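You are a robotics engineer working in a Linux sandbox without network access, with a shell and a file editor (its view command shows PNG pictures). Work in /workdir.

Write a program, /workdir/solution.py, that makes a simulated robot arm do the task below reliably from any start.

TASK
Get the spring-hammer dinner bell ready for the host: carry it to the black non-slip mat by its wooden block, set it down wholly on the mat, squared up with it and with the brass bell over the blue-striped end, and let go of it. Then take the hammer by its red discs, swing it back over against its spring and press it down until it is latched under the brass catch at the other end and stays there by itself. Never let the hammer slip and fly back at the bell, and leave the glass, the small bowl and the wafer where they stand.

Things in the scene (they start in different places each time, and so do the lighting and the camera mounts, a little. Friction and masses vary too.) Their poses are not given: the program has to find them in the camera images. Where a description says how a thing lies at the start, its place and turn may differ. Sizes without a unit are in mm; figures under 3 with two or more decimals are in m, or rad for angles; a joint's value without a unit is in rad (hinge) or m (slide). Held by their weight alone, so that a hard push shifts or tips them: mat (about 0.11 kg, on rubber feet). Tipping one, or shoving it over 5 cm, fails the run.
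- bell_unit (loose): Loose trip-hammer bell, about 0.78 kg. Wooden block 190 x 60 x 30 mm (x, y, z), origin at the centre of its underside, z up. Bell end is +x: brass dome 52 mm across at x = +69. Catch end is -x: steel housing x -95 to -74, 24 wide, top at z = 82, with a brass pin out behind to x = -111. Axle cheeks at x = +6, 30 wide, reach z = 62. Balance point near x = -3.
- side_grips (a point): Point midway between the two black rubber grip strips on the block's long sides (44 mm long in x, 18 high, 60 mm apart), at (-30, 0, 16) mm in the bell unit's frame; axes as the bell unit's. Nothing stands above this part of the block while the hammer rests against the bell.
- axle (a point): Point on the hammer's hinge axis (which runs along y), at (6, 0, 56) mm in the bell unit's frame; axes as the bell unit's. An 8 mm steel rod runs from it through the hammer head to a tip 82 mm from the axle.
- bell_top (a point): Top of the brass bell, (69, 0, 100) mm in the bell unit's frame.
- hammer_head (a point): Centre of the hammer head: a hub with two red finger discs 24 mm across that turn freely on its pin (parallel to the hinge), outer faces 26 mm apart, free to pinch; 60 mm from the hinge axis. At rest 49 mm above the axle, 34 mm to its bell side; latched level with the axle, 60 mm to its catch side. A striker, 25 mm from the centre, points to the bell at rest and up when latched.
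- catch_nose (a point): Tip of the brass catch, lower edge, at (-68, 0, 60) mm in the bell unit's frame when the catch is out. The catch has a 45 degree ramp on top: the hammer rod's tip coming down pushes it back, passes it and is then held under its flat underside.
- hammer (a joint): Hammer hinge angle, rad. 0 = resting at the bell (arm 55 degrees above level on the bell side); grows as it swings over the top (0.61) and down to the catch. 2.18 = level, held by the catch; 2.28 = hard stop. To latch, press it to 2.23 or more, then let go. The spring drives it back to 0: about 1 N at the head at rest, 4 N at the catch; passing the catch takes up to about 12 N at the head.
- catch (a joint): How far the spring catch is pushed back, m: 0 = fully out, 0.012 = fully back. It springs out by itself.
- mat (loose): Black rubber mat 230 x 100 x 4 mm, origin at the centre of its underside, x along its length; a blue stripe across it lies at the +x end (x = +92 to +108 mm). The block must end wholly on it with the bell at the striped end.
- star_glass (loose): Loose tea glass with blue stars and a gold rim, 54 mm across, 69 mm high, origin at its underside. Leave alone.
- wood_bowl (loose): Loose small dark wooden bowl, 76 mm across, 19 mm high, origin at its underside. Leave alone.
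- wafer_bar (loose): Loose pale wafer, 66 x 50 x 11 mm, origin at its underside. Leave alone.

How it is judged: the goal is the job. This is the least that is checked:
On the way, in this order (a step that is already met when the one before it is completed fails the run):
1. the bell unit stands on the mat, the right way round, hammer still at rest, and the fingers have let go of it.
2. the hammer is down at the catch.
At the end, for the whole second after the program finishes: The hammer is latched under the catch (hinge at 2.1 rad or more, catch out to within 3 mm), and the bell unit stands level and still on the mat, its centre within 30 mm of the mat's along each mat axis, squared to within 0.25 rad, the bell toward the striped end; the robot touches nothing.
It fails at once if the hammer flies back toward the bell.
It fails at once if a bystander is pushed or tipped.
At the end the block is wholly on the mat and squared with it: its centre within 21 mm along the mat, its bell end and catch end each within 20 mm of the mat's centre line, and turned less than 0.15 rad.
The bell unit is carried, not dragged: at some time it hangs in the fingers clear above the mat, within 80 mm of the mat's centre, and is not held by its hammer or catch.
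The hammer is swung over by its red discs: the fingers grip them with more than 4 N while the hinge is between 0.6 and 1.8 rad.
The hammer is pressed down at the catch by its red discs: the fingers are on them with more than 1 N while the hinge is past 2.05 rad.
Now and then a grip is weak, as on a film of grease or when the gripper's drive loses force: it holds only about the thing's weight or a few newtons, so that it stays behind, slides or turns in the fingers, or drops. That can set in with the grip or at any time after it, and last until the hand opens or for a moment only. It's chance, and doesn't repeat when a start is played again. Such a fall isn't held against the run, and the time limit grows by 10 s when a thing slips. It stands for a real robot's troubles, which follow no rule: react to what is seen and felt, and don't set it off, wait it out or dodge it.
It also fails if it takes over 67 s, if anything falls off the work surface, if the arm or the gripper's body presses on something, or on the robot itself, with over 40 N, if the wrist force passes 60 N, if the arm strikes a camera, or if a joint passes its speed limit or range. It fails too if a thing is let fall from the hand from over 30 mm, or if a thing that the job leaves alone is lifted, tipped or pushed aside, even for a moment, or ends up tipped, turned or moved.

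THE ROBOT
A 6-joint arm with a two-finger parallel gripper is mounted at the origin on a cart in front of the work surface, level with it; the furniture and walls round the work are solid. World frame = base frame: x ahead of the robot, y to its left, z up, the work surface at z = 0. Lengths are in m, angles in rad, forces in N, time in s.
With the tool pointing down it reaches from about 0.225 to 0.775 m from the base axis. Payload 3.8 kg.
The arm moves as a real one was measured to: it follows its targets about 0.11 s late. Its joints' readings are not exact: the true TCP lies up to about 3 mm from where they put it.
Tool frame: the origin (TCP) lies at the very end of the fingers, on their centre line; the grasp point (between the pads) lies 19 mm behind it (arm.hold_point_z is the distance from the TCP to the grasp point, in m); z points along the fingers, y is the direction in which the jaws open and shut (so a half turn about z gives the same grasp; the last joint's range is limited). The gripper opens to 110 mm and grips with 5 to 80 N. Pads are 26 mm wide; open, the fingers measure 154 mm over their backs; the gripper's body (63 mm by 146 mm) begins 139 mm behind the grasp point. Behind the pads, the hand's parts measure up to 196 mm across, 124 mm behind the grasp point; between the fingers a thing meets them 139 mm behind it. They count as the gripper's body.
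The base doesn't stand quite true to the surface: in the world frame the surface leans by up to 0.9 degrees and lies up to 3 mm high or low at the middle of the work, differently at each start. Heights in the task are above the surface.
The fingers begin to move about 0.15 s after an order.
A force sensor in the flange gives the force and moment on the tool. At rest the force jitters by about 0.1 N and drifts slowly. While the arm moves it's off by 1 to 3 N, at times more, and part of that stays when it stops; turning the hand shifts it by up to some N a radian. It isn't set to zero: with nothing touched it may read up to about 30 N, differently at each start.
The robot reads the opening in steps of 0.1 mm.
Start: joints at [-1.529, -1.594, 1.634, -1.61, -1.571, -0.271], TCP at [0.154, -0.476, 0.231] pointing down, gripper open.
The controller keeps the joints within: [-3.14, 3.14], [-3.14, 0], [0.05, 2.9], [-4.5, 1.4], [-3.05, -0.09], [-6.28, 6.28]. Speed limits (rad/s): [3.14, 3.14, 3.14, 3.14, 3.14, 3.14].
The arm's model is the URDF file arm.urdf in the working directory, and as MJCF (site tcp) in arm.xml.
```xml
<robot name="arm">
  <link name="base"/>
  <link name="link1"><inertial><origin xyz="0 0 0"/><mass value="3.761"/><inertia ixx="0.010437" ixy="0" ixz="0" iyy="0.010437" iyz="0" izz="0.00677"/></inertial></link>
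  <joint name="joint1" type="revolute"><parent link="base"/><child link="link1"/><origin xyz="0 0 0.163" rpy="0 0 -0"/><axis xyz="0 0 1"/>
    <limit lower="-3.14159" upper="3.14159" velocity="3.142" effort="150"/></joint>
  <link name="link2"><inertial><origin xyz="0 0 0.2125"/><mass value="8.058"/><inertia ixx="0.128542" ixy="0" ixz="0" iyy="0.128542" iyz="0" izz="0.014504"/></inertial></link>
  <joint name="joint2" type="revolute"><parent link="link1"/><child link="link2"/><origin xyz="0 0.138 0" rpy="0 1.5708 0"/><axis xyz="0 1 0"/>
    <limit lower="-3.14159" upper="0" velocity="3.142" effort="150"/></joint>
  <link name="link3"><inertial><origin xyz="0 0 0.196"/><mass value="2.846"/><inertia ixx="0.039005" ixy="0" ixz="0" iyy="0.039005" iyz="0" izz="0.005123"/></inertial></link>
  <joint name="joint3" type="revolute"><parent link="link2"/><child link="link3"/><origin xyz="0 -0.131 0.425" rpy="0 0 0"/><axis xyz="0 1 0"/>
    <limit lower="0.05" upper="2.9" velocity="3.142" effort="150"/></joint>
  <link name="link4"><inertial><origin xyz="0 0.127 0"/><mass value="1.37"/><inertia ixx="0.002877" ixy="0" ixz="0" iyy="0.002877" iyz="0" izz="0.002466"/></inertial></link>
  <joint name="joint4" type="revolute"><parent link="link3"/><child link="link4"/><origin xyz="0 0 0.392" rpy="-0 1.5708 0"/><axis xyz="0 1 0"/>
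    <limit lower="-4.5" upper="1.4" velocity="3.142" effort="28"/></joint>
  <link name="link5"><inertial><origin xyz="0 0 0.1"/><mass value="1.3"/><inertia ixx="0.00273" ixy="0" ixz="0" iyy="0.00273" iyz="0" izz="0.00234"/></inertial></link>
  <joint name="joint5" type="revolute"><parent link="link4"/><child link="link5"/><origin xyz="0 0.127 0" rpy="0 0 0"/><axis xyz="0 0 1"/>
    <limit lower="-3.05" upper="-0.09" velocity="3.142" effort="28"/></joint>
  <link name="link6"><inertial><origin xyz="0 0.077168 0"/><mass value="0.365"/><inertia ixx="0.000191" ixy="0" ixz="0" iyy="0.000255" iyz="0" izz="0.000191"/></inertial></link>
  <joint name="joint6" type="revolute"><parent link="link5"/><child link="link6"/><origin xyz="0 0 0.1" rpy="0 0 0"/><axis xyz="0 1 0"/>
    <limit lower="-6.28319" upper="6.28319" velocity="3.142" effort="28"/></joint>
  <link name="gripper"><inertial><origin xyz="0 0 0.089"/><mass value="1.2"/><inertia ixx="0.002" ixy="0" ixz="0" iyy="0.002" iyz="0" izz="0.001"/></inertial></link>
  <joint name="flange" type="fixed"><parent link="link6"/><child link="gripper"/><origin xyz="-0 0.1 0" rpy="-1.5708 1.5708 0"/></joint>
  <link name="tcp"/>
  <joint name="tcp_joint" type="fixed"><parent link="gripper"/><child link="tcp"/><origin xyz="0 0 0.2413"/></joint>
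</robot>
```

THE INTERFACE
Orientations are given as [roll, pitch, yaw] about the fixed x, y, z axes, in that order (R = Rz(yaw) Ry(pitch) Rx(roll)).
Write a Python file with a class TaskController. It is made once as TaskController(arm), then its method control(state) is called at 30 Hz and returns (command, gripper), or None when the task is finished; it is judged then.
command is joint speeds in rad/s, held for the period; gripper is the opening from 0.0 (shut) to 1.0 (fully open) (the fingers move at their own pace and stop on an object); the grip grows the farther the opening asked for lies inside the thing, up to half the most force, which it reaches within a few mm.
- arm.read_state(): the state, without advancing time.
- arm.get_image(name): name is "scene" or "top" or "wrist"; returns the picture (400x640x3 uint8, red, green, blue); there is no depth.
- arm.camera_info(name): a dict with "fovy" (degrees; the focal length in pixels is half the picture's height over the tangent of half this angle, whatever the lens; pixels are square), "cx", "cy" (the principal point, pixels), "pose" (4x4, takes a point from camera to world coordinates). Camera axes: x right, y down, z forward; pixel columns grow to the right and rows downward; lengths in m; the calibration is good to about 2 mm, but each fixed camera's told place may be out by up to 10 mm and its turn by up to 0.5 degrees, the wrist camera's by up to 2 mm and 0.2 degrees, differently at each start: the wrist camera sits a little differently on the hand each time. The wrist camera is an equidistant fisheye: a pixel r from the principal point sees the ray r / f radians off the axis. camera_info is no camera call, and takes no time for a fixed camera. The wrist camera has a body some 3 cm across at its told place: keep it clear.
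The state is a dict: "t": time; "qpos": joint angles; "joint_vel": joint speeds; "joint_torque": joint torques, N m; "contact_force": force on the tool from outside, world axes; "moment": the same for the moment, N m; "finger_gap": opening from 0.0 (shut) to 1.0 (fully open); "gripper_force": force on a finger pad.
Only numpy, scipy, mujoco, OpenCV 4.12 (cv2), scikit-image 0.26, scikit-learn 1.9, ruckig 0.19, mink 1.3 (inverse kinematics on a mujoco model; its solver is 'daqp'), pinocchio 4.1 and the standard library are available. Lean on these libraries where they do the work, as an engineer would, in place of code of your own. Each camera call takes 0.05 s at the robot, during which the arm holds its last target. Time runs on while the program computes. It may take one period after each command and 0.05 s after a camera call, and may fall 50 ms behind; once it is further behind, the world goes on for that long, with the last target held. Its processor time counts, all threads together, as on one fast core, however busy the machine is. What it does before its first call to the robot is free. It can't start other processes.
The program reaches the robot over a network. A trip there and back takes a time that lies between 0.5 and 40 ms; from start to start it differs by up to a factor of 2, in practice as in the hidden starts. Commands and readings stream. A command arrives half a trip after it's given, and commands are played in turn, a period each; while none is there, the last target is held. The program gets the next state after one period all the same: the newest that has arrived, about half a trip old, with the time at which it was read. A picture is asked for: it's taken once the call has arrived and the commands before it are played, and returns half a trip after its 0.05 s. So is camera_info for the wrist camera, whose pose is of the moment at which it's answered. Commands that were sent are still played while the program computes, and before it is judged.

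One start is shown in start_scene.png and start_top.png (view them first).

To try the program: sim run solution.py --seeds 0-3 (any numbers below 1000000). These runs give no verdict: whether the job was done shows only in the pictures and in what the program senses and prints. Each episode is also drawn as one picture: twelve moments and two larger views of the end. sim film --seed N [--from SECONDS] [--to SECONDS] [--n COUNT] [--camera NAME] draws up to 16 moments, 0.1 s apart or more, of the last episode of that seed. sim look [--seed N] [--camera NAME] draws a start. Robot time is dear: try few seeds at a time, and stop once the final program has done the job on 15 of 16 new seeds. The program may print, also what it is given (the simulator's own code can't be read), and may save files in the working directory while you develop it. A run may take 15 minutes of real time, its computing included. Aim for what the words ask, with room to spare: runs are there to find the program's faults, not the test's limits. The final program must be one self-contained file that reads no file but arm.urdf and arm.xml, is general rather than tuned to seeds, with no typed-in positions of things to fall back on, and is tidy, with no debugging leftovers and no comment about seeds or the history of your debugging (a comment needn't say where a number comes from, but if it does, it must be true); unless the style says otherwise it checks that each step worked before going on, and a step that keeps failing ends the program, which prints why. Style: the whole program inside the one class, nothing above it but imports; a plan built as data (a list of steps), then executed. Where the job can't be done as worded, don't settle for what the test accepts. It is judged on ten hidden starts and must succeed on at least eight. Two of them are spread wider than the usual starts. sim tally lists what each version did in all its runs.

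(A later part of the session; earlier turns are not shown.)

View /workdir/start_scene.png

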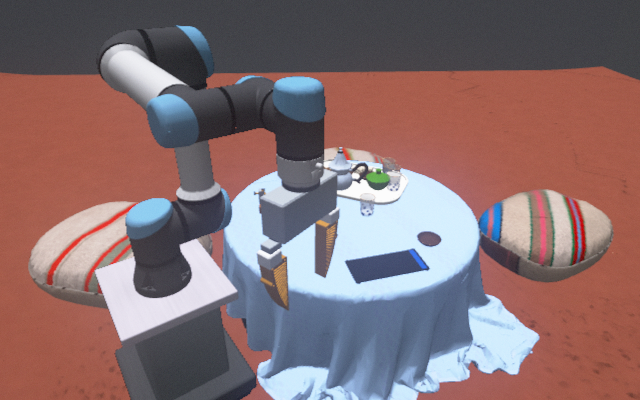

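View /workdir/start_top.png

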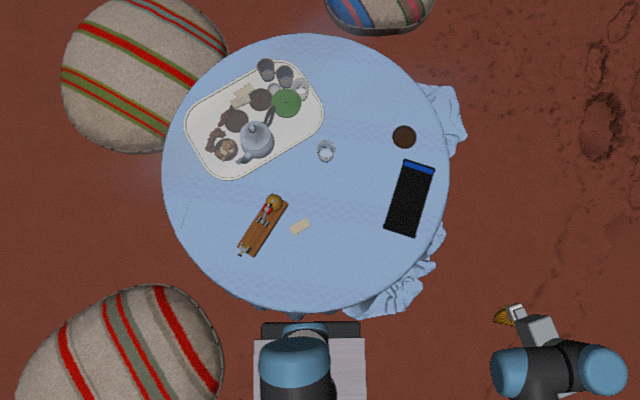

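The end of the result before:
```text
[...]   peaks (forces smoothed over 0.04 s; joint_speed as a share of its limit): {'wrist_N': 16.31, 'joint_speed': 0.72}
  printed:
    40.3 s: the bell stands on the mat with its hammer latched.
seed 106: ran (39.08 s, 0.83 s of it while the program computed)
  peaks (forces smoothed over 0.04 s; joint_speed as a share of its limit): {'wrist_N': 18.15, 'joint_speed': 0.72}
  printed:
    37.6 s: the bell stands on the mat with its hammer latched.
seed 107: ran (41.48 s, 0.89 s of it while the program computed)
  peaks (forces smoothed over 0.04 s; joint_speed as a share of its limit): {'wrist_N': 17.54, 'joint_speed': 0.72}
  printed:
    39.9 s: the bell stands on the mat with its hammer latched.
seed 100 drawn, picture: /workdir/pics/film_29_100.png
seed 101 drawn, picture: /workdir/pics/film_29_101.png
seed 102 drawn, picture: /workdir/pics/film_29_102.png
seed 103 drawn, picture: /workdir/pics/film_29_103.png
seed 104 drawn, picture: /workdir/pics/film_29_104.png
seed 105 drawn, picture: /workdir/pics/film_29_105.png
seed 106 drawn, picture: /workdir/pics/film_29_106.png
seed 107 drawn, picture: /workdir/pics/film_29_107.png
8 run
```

```bash
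cd /workdir; sim run solution.py --seeds 108-115 | grep -v "printed"; sim film --seed 102 --from 0 --to 48.6 --n 2 --camera top
```

```text
seed 108: ran (41.63 s, 0.98 s of it while the program computed)
  peaks (forces smoothed over 0.04 s; joint_speed as a share of its limit): {'wrist_N': 18.01, 'joint_speed': 0.72}
    40.1 s: the bell stands on the mat with its hammer latched.
seed 109: ran (42.91 s, 1.19 s of it while the program computed)
  peaks (forces smoothed over 0.04 s; joint_speed as a share of its limit): {'wrist_N': 16.91, 'joint_speed': 0.73}
    41.4 s: the bell stands on the mat with its hammer latched.
seed 110: ran (41.85 s, 0.76 s of it while the program computed)
  peaks (forces smoothed over 0.04 s; joint_speed as a share of its limit): {'wrist_N': 17.46, 'joint_speed': 0.72}
    40.4 s: the bell stands on the mat with its hammer latched.
seed 111: ran (41.96 s, 0.97 s of it while the program computed)
  peaks (forces smoothed over 0.04 s; joint_speed as a share of its limit): {'wrist_N': 19.26, 'joint_speed': 0.73}
    40.5 s: the bell stands on the mat with its hammer latched.
seed 112: ran (41.82 s, 0.98 s of it while the program computed)
  peaks (forces smoothed over 0.04 s; joint_speed as a share of its limit): {'wrist_N': 18.01, 'joint_speed': 0.72}
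    40.3 s: the bell stands on the mat with its hammer latched.
seed 113: ran (39.66 s, 0.86 s of it while the program computed)
  peaks (forces smoothed over 0.04 s; joint_speed as a share of its limit): {'wrist_N': 16.64, 'joint_speed': 0.72}
    38.1 s: the bell stands on the mat with its hammer latched.
seed 114: ran (40.38 s, 0.96 s of it while the program computed)
  peaks (forces smoothed over 0.04 s; joint_speed as a share of its limit): {'wrist_N': 16.54, 'joint_speed': 0.73}
    38.9 s: the bell stands on the mat with its hammer latched.
seed 115: ran (47.77 s, 1.23 s of it while the program computed)
  peaks (forces smoothed over 0.04 s; joint_speed as a share of its limit): {'wrist_N': 16.57, 'joint_speed': 0.73}
    9.5 s: 'lift' failed: it slips in the fingers
    46.3 s: the bell stands on the mat with its hammer latched.
seed 108 drawn, picture: /workdir/pics/film_37_108.png
seed 109 drawn, picture: /workdir/pics/film_37_109.png
seed 110 drawn, picture: /workdir/pics/film_37_110.png
seed 111 drawn, picture: /workdir/pics/film_37_111.png
seed 112 drawn, picture: /workdir/pics/film_37_112.png
seed 113 drawn, picture: /workdir/pics/film_37_113.png
seed 114 drawn, picture: /workdir/pics/film_37_114.png
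seed 115 drawn, picture: /workdir/pics/film_37_115.png
8 run
picture: /workdir/pics/part_1_102.png
```

```bash
cd /workdir; python - <<'E'
import cv2,glob,numpy as np
o=[]
for s in range(100,116):
    im=cv2.imread(glob.glob(f'pics/film_*_{s}.png')[0]); w=im[675+60:675+330,130:470].copy(); cv2.putText(w,str(s),(4,18),0,.6,(255,255,255),2); o.append(cv2.resize(w,None,fx=1.4,fy=1.4,interpolation=cv2.INTER_CUBIC))
cv2.imwrite('m.png',np.vstack([np.hstack(o[i:i+4]) for i in range(0,16,4)]))
E
for s in $(seq 100 115); do f=$(sim film --seed $s --from 0 --to 99 --n 2 --camera top | sed 's/.*picture: //'); cp $f d/se_$s.png; done; python -c "
import cv2; print(cv2.imread('d/se_100.png').shape)"
```

View /workdir/m.png

View /workdir/d/se_100.png

```text
(450, 1200, 3)
```

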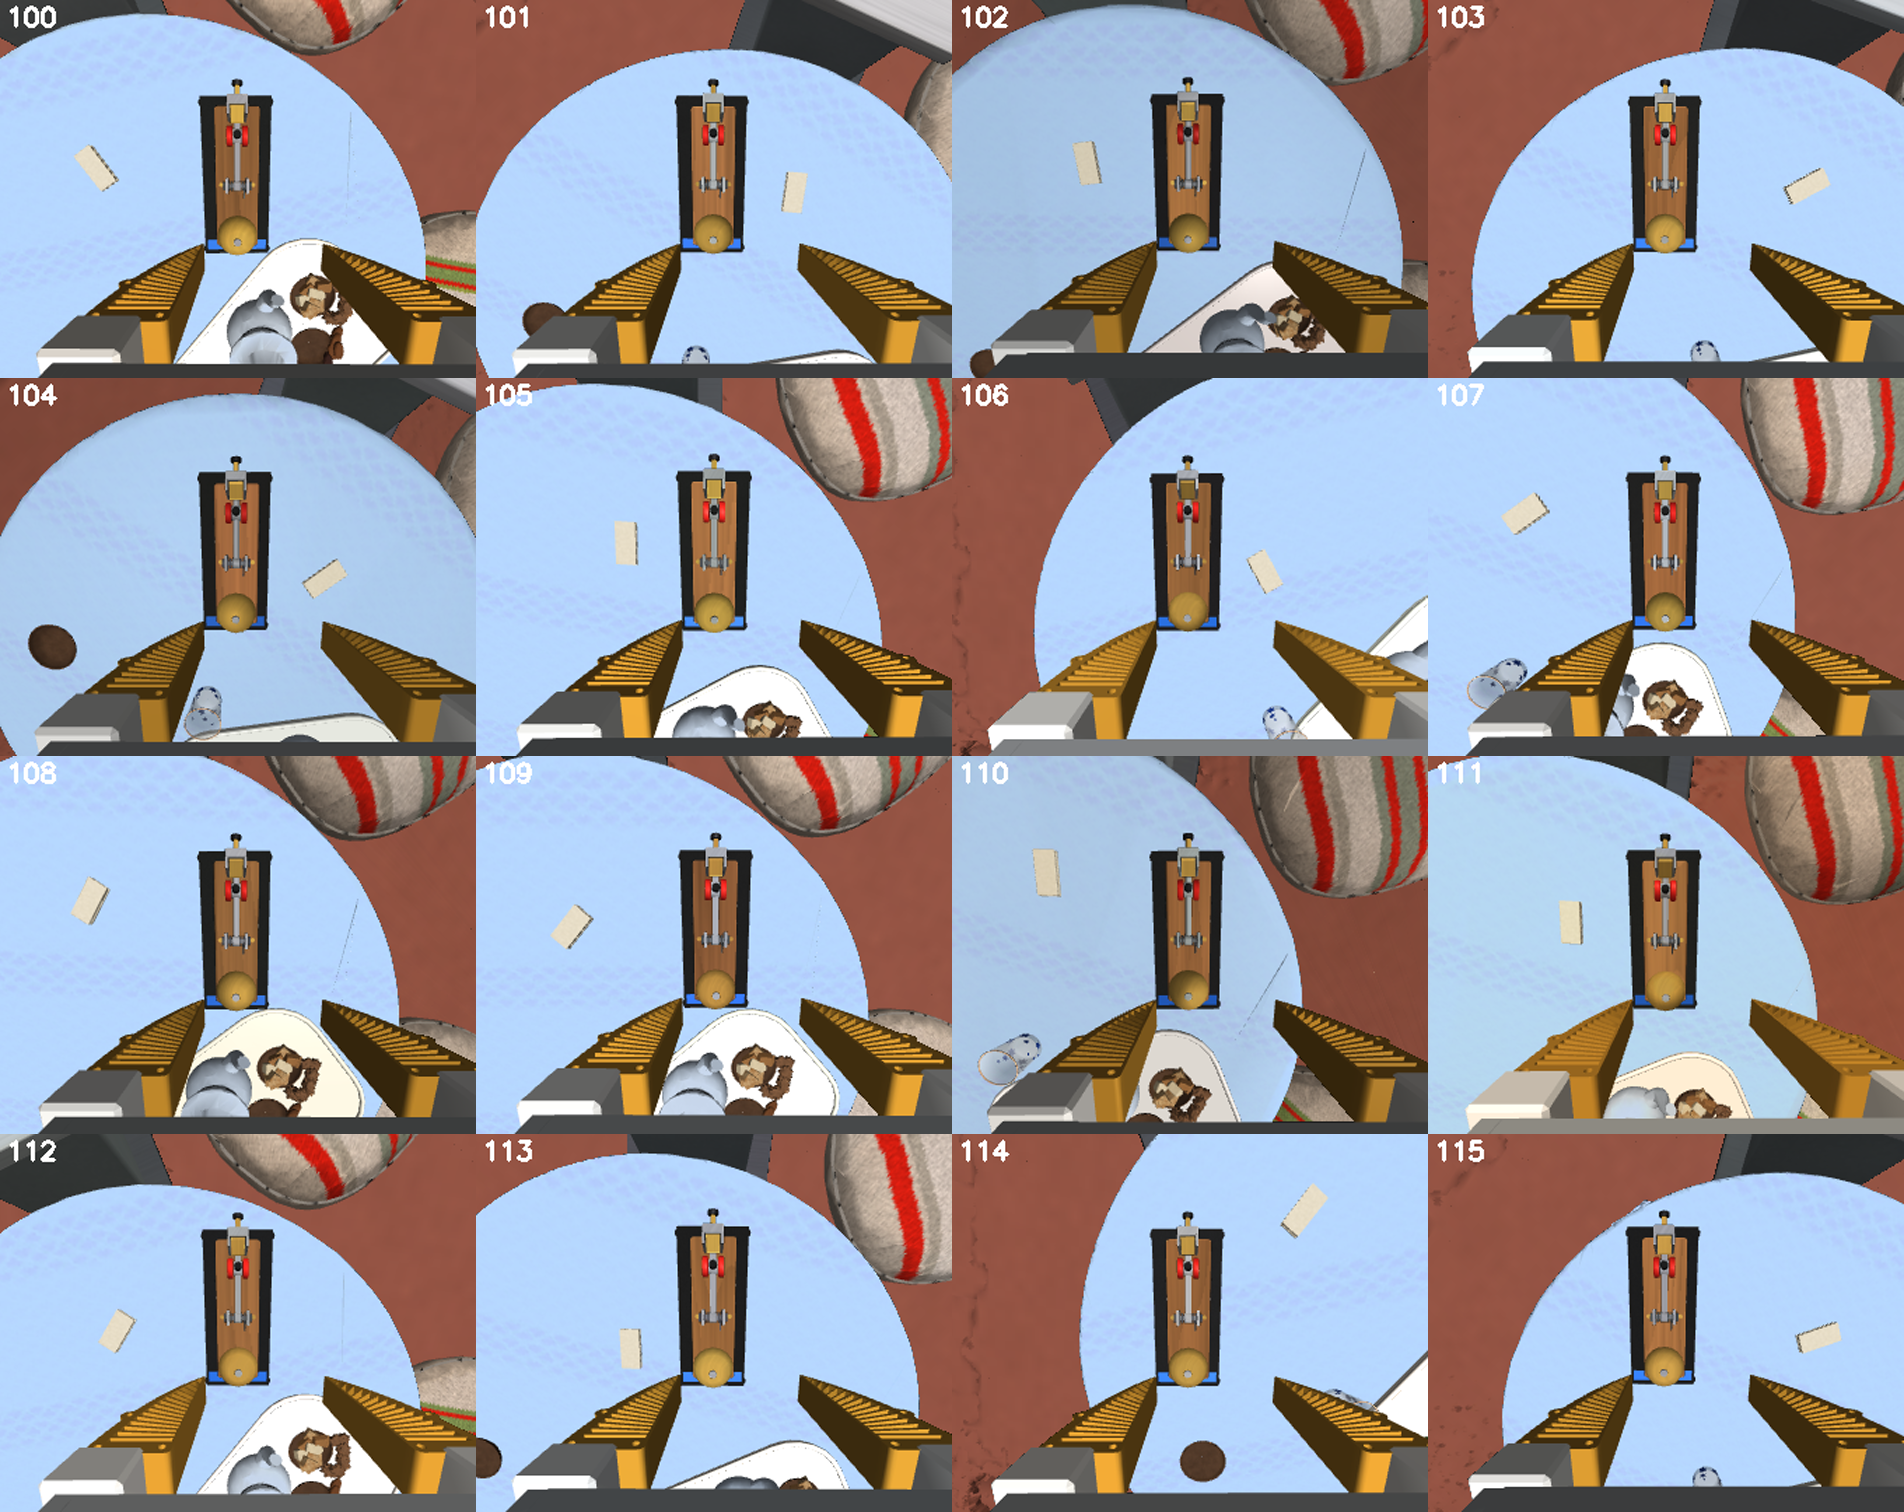

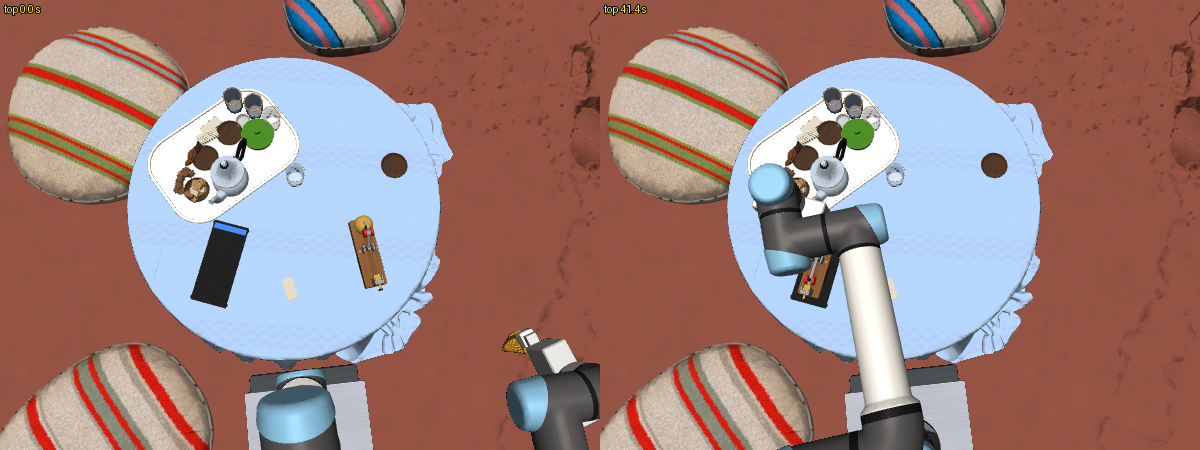

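```bash
cd /workdir; for s in $(seq 100 115); do f=$(sim film --seed $s --from 3.5 --to 99 --n 2 --camera scene | sed 's/.*picture: //'); cp $f d/se_$s.png; done; python - <<'E'
import cv2,numpy as np
o=[]
for s in range(100,116):
    im=cv2.imread(f'd/se_{s}.png'); a,b=im[:,:600],im[:,600:]
    d=cv2.absdiff(a,b).max(2)>30; w=b.copy(); w[d]=(0.4*w[d]+0.6*np.array([255,0,255])).astype(np.uint8)
    w=w[140:350,190:490].copy(); cv2.putText(w,str(s),(4,18),0,.6,(255,255,255),2); o.append(cv2.resize(w,None,fx=1.6,fy=1.6))
cv2.imwrite('m.png',np.vstack([np.hstack(o[i:i+4]) for i in range(0,16,4)]))
E
sim tally solution.py; python -m pyflakes solution.py 2>&1 | head -3
```

View /workdir/m.png

```text
versions 1-1: 1 runs
version 2, probe1.py: 2 runs, on seeds 1-2; peak wrist force 1 N, highest fall 0 mm, largest shift of a thing to be left alone 0 mm
version 3, dev.py: 1 runs, on seeds 1; peak wrist force 3 N, highest fall 0 mm, largest shift of a thing to be left alone 0 mm
version 4, dev.py: 1 runs, on seeds 1; peak wrist force 26 N, highest fall 0 mm, largest shift of a thing to be left alone 0 mm
version 5, dev.py: 4 runs, on seeds 10-13; peak wrist force 18 N, highest fall 0 mm, largest shift of a thing to be left alone 12 mm
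version 6, dev.py: 6 runs, on seeds 17-22; peak wrist force 20 N, highest fall 0 mm, largest shift of a thing to be left alone 0 mm
version 7, f1.py: 1 runs, on seeds 10; peak wrist force 18 N, highest fall 13 mm, largest shift of a thing to be left alone 0 mm
version 8, f2.py: 1 runs, on seeds 11; peak wrist force 18 N, highest fall 0 mm, largest shift of a thing to be left alone 16 mm
version 9, f1.py: 1 runs, on seeds 10; peak wrist force 17 N, highest fall 1 mm, largest shift of a thing to be left alone 1 mm
version 10, f4.py: 1 runs, on seeds 13; peak wrist force 16 N, highest fall 0 mm, largest shift of a thing to be left alone 0 mm
version 11, f2.py: 1 runs, on seeds 11; peak wrist force 18 N, highest fall 0 mm, largest shift of a thing to be left alone 14 mm
version 12, f3.py: 1 runs, on seeds 12; peak wrist force 17 N, highest fall 0 mm, largest shift of a thing to be left alone 16 mm
version 13, solution.py as it stands: 16 runs, on seeds 100-115; peak wrist force 19 N, highest fall 0 mm, largest shift of a thing to be left alone 16 mm
```

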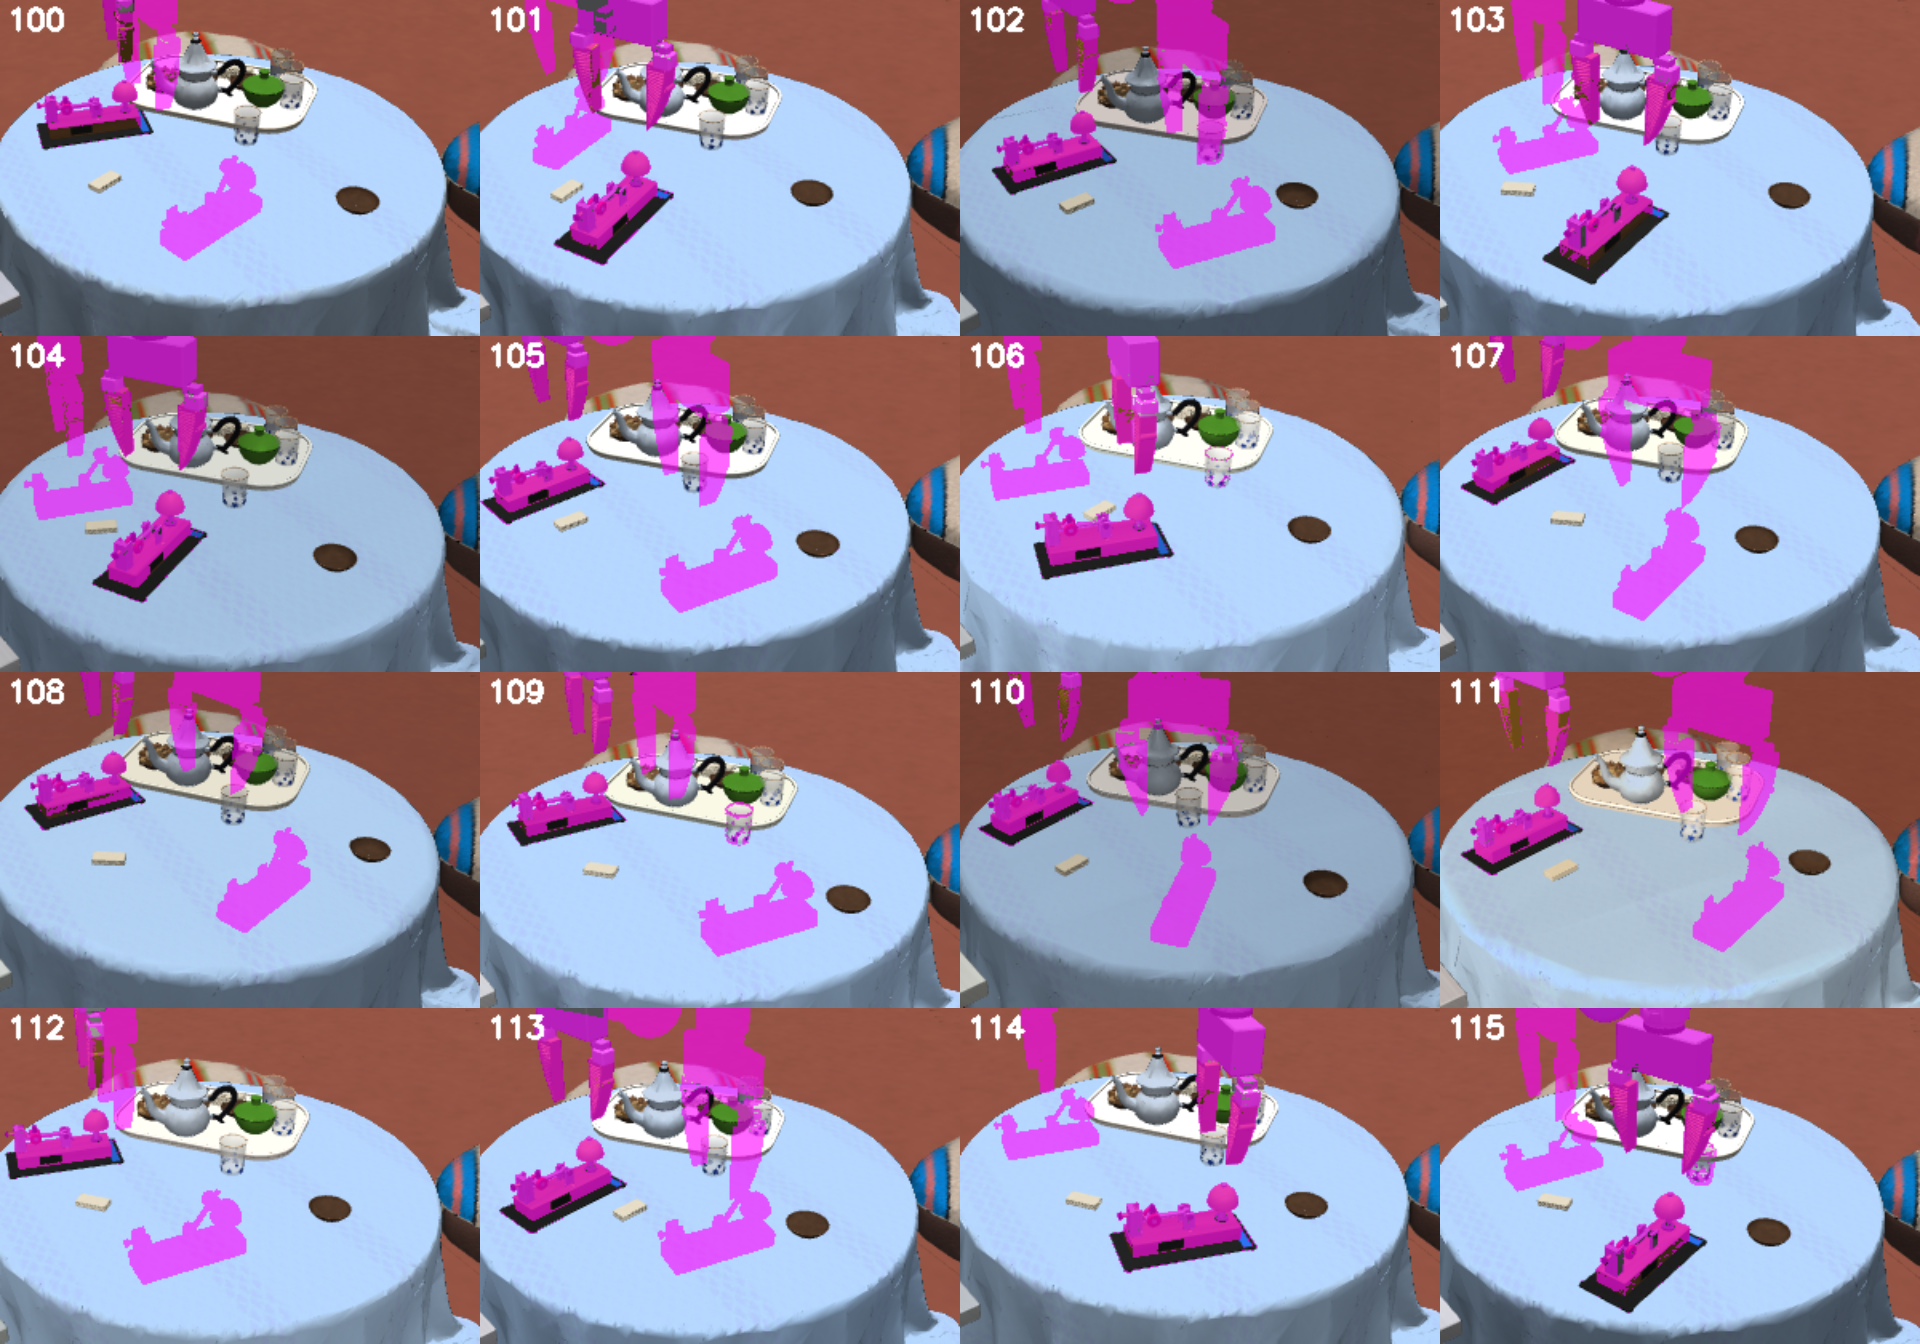

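```bash
cd /workdir; f=$(sim film --seed 109 --from 0 --to 42.8 --n 16 --camera scene | sed 's/.*picture: //'); cp $f d/g109.png
cat > idle.py <<'E'
import numpy as np
class TaskController:
    def __init__(s, arm): pass
    def control(s, st): return None if st['t']>41.4 else (np.zeros(6),1.0)
E
sim run idle.py --seeds 109; sim tally idle.py | tail -2; f=$(sim film --seed 109 --from 0 --to 42.8 --n 4 --camera top | sed 's/.*picture: //'); cp $f d/i109.png; python -c "
import cv2,numpy as np
im=cv2.imread('d/i109.png'); print(im.shape)
T=[im[r*450:(r+1)*450,c*600:(c+1)*600][130:220,250:340] for r in (0,1) for c in (0,1)]
cv2.imwrite('m.png',cv2.resize(np.hstack(T),None,fx=5,fy=5,interpolation=cv2.INTER_CUBIC))"
```

View /workdir/d/g109.png

View /workdir/m.png

```text
seed 109: ran (42.73 s)
  peaks (forces smoothed over 0.04 s; joint_speed as a share of its limit): {'wrist_N': 0.03, 'joint_speed': 0.0}
seed 109 drawn, picture: /workdir/pics/film_38_109.png
1 run
version 13, solution.py: 16 runs, on seeds 100-115; peak wrist force 19 N, highest fall 0 mm, largest shift of a thing to be left alone 16 mm
version 14, idle.py as it stands: 1 runs, on seeds 109; peak wrist force 0 N, highest fall 0 mm, largest shift of a thing to be left alone 7 mm
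(900, 1200, 3)
```

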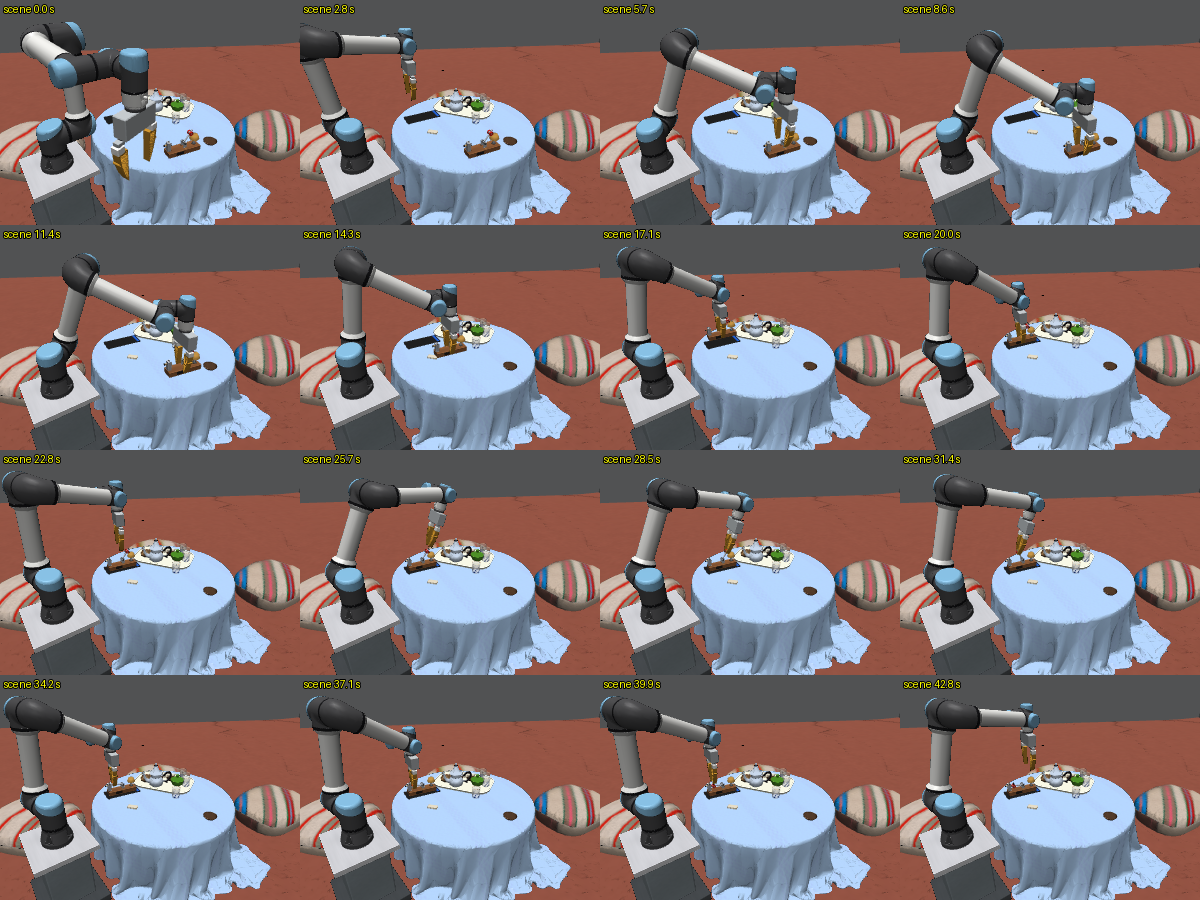

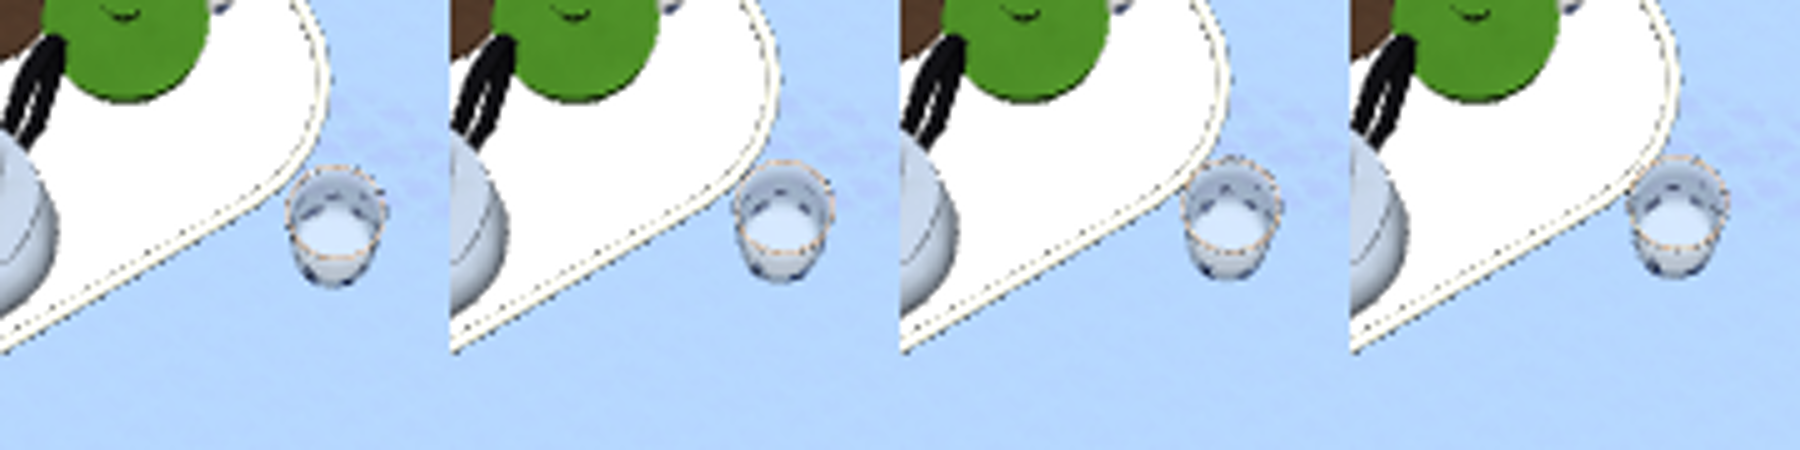

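```bash
cd /workdir; for s in 102 106 115; do f=$(sim film --seed $s --from 0 --to 99 --n 16 --camera top | sed 's/.*picture: //'); cp $f d/t_$s.png; done; python -c "
import cv2,numpy as np
rows=[]
for s in (102,106,115):
    im=cv2.imread(f'd/t_{s}.png'); h,w=im.shape[0]//4,im.shape[1]//4
    T=[]
    for k in range(16):
        t=im[k//4*h:(k//4+1)*h,k%4*w:(k%4+1)*w]
        c=cv2.resize(t[int(h*.30):int(h*.48),int(w*.43):int(w*.56)],(230,240),interpolation=cv2.INTER_CUBIC)
        cv2.line(c,(115,0),(115,240),(0,0,255),1); cv2.line(c,(0,120),(230,120),(0,0,255),1); c[:14,:70]=t[:14,:70]; T.append(c)
    rows+=[np.hstack(T[:8]),np.hstack(T[8:])]
cv2.imwrite('m.png',np.vstack(rows))"
```

View /workdir/m.png

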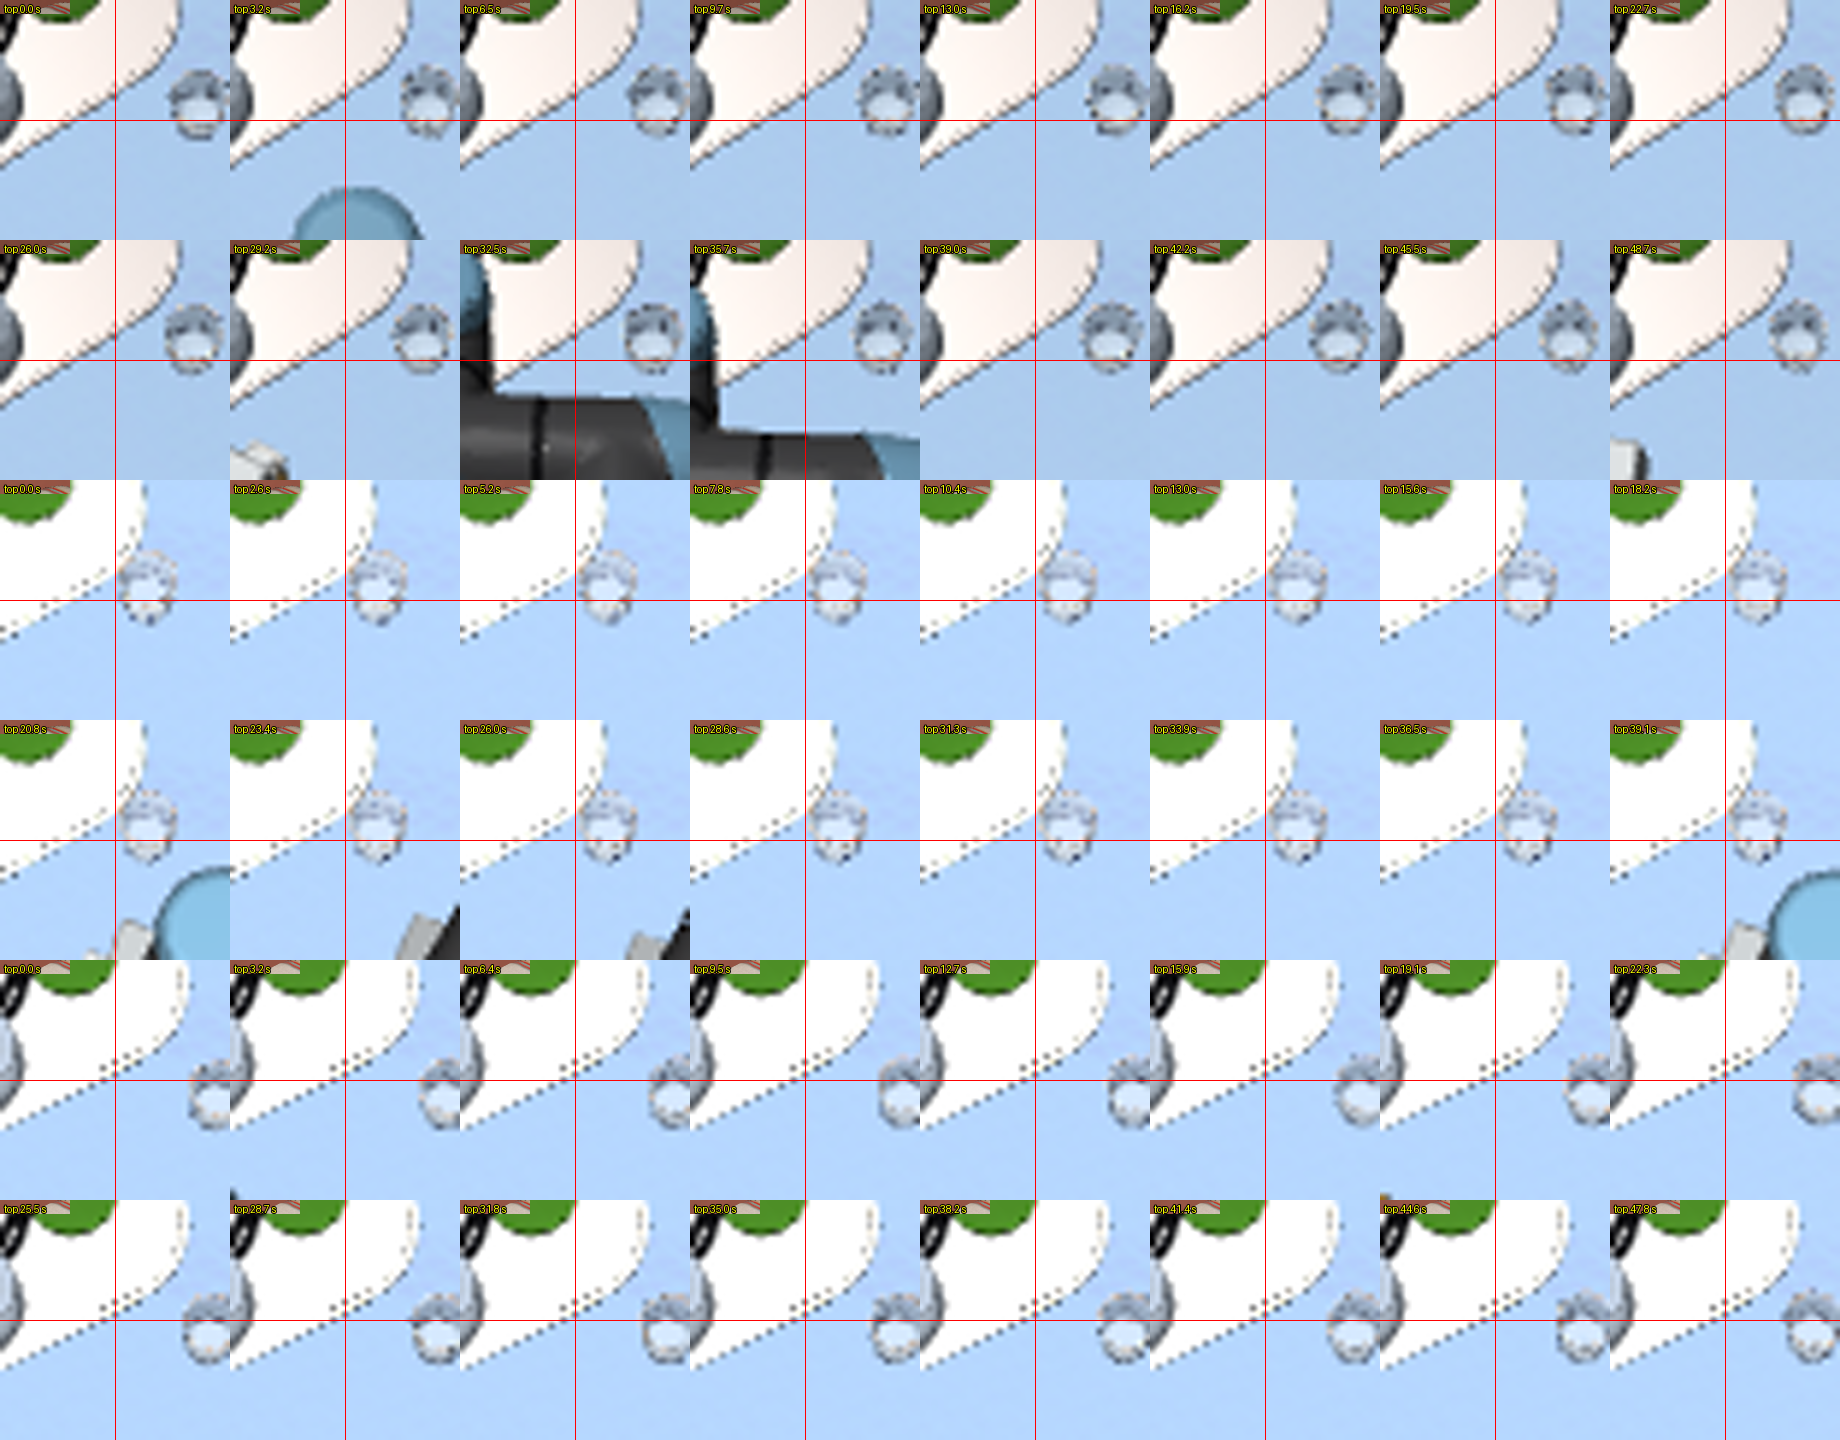

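```bash
cd /workdir; rm -rf d ed*.py f[1-4].py o[1-4] off*.py probe*.py dev.py idle.py mk.sh show.py pics.py pr m.png __pycache__; ls; sim tally solution.py | grep solution
```

```text
arm.urdf
arm.xml
pics
solution.py
start_scene.png
start_top.png
version 13, solution.py as it stands: 16 runs, on seeds 100-115; peak wrist force 19 N, highest fall 0 mm, largest shift of a thing to be left alone 16 mm
```

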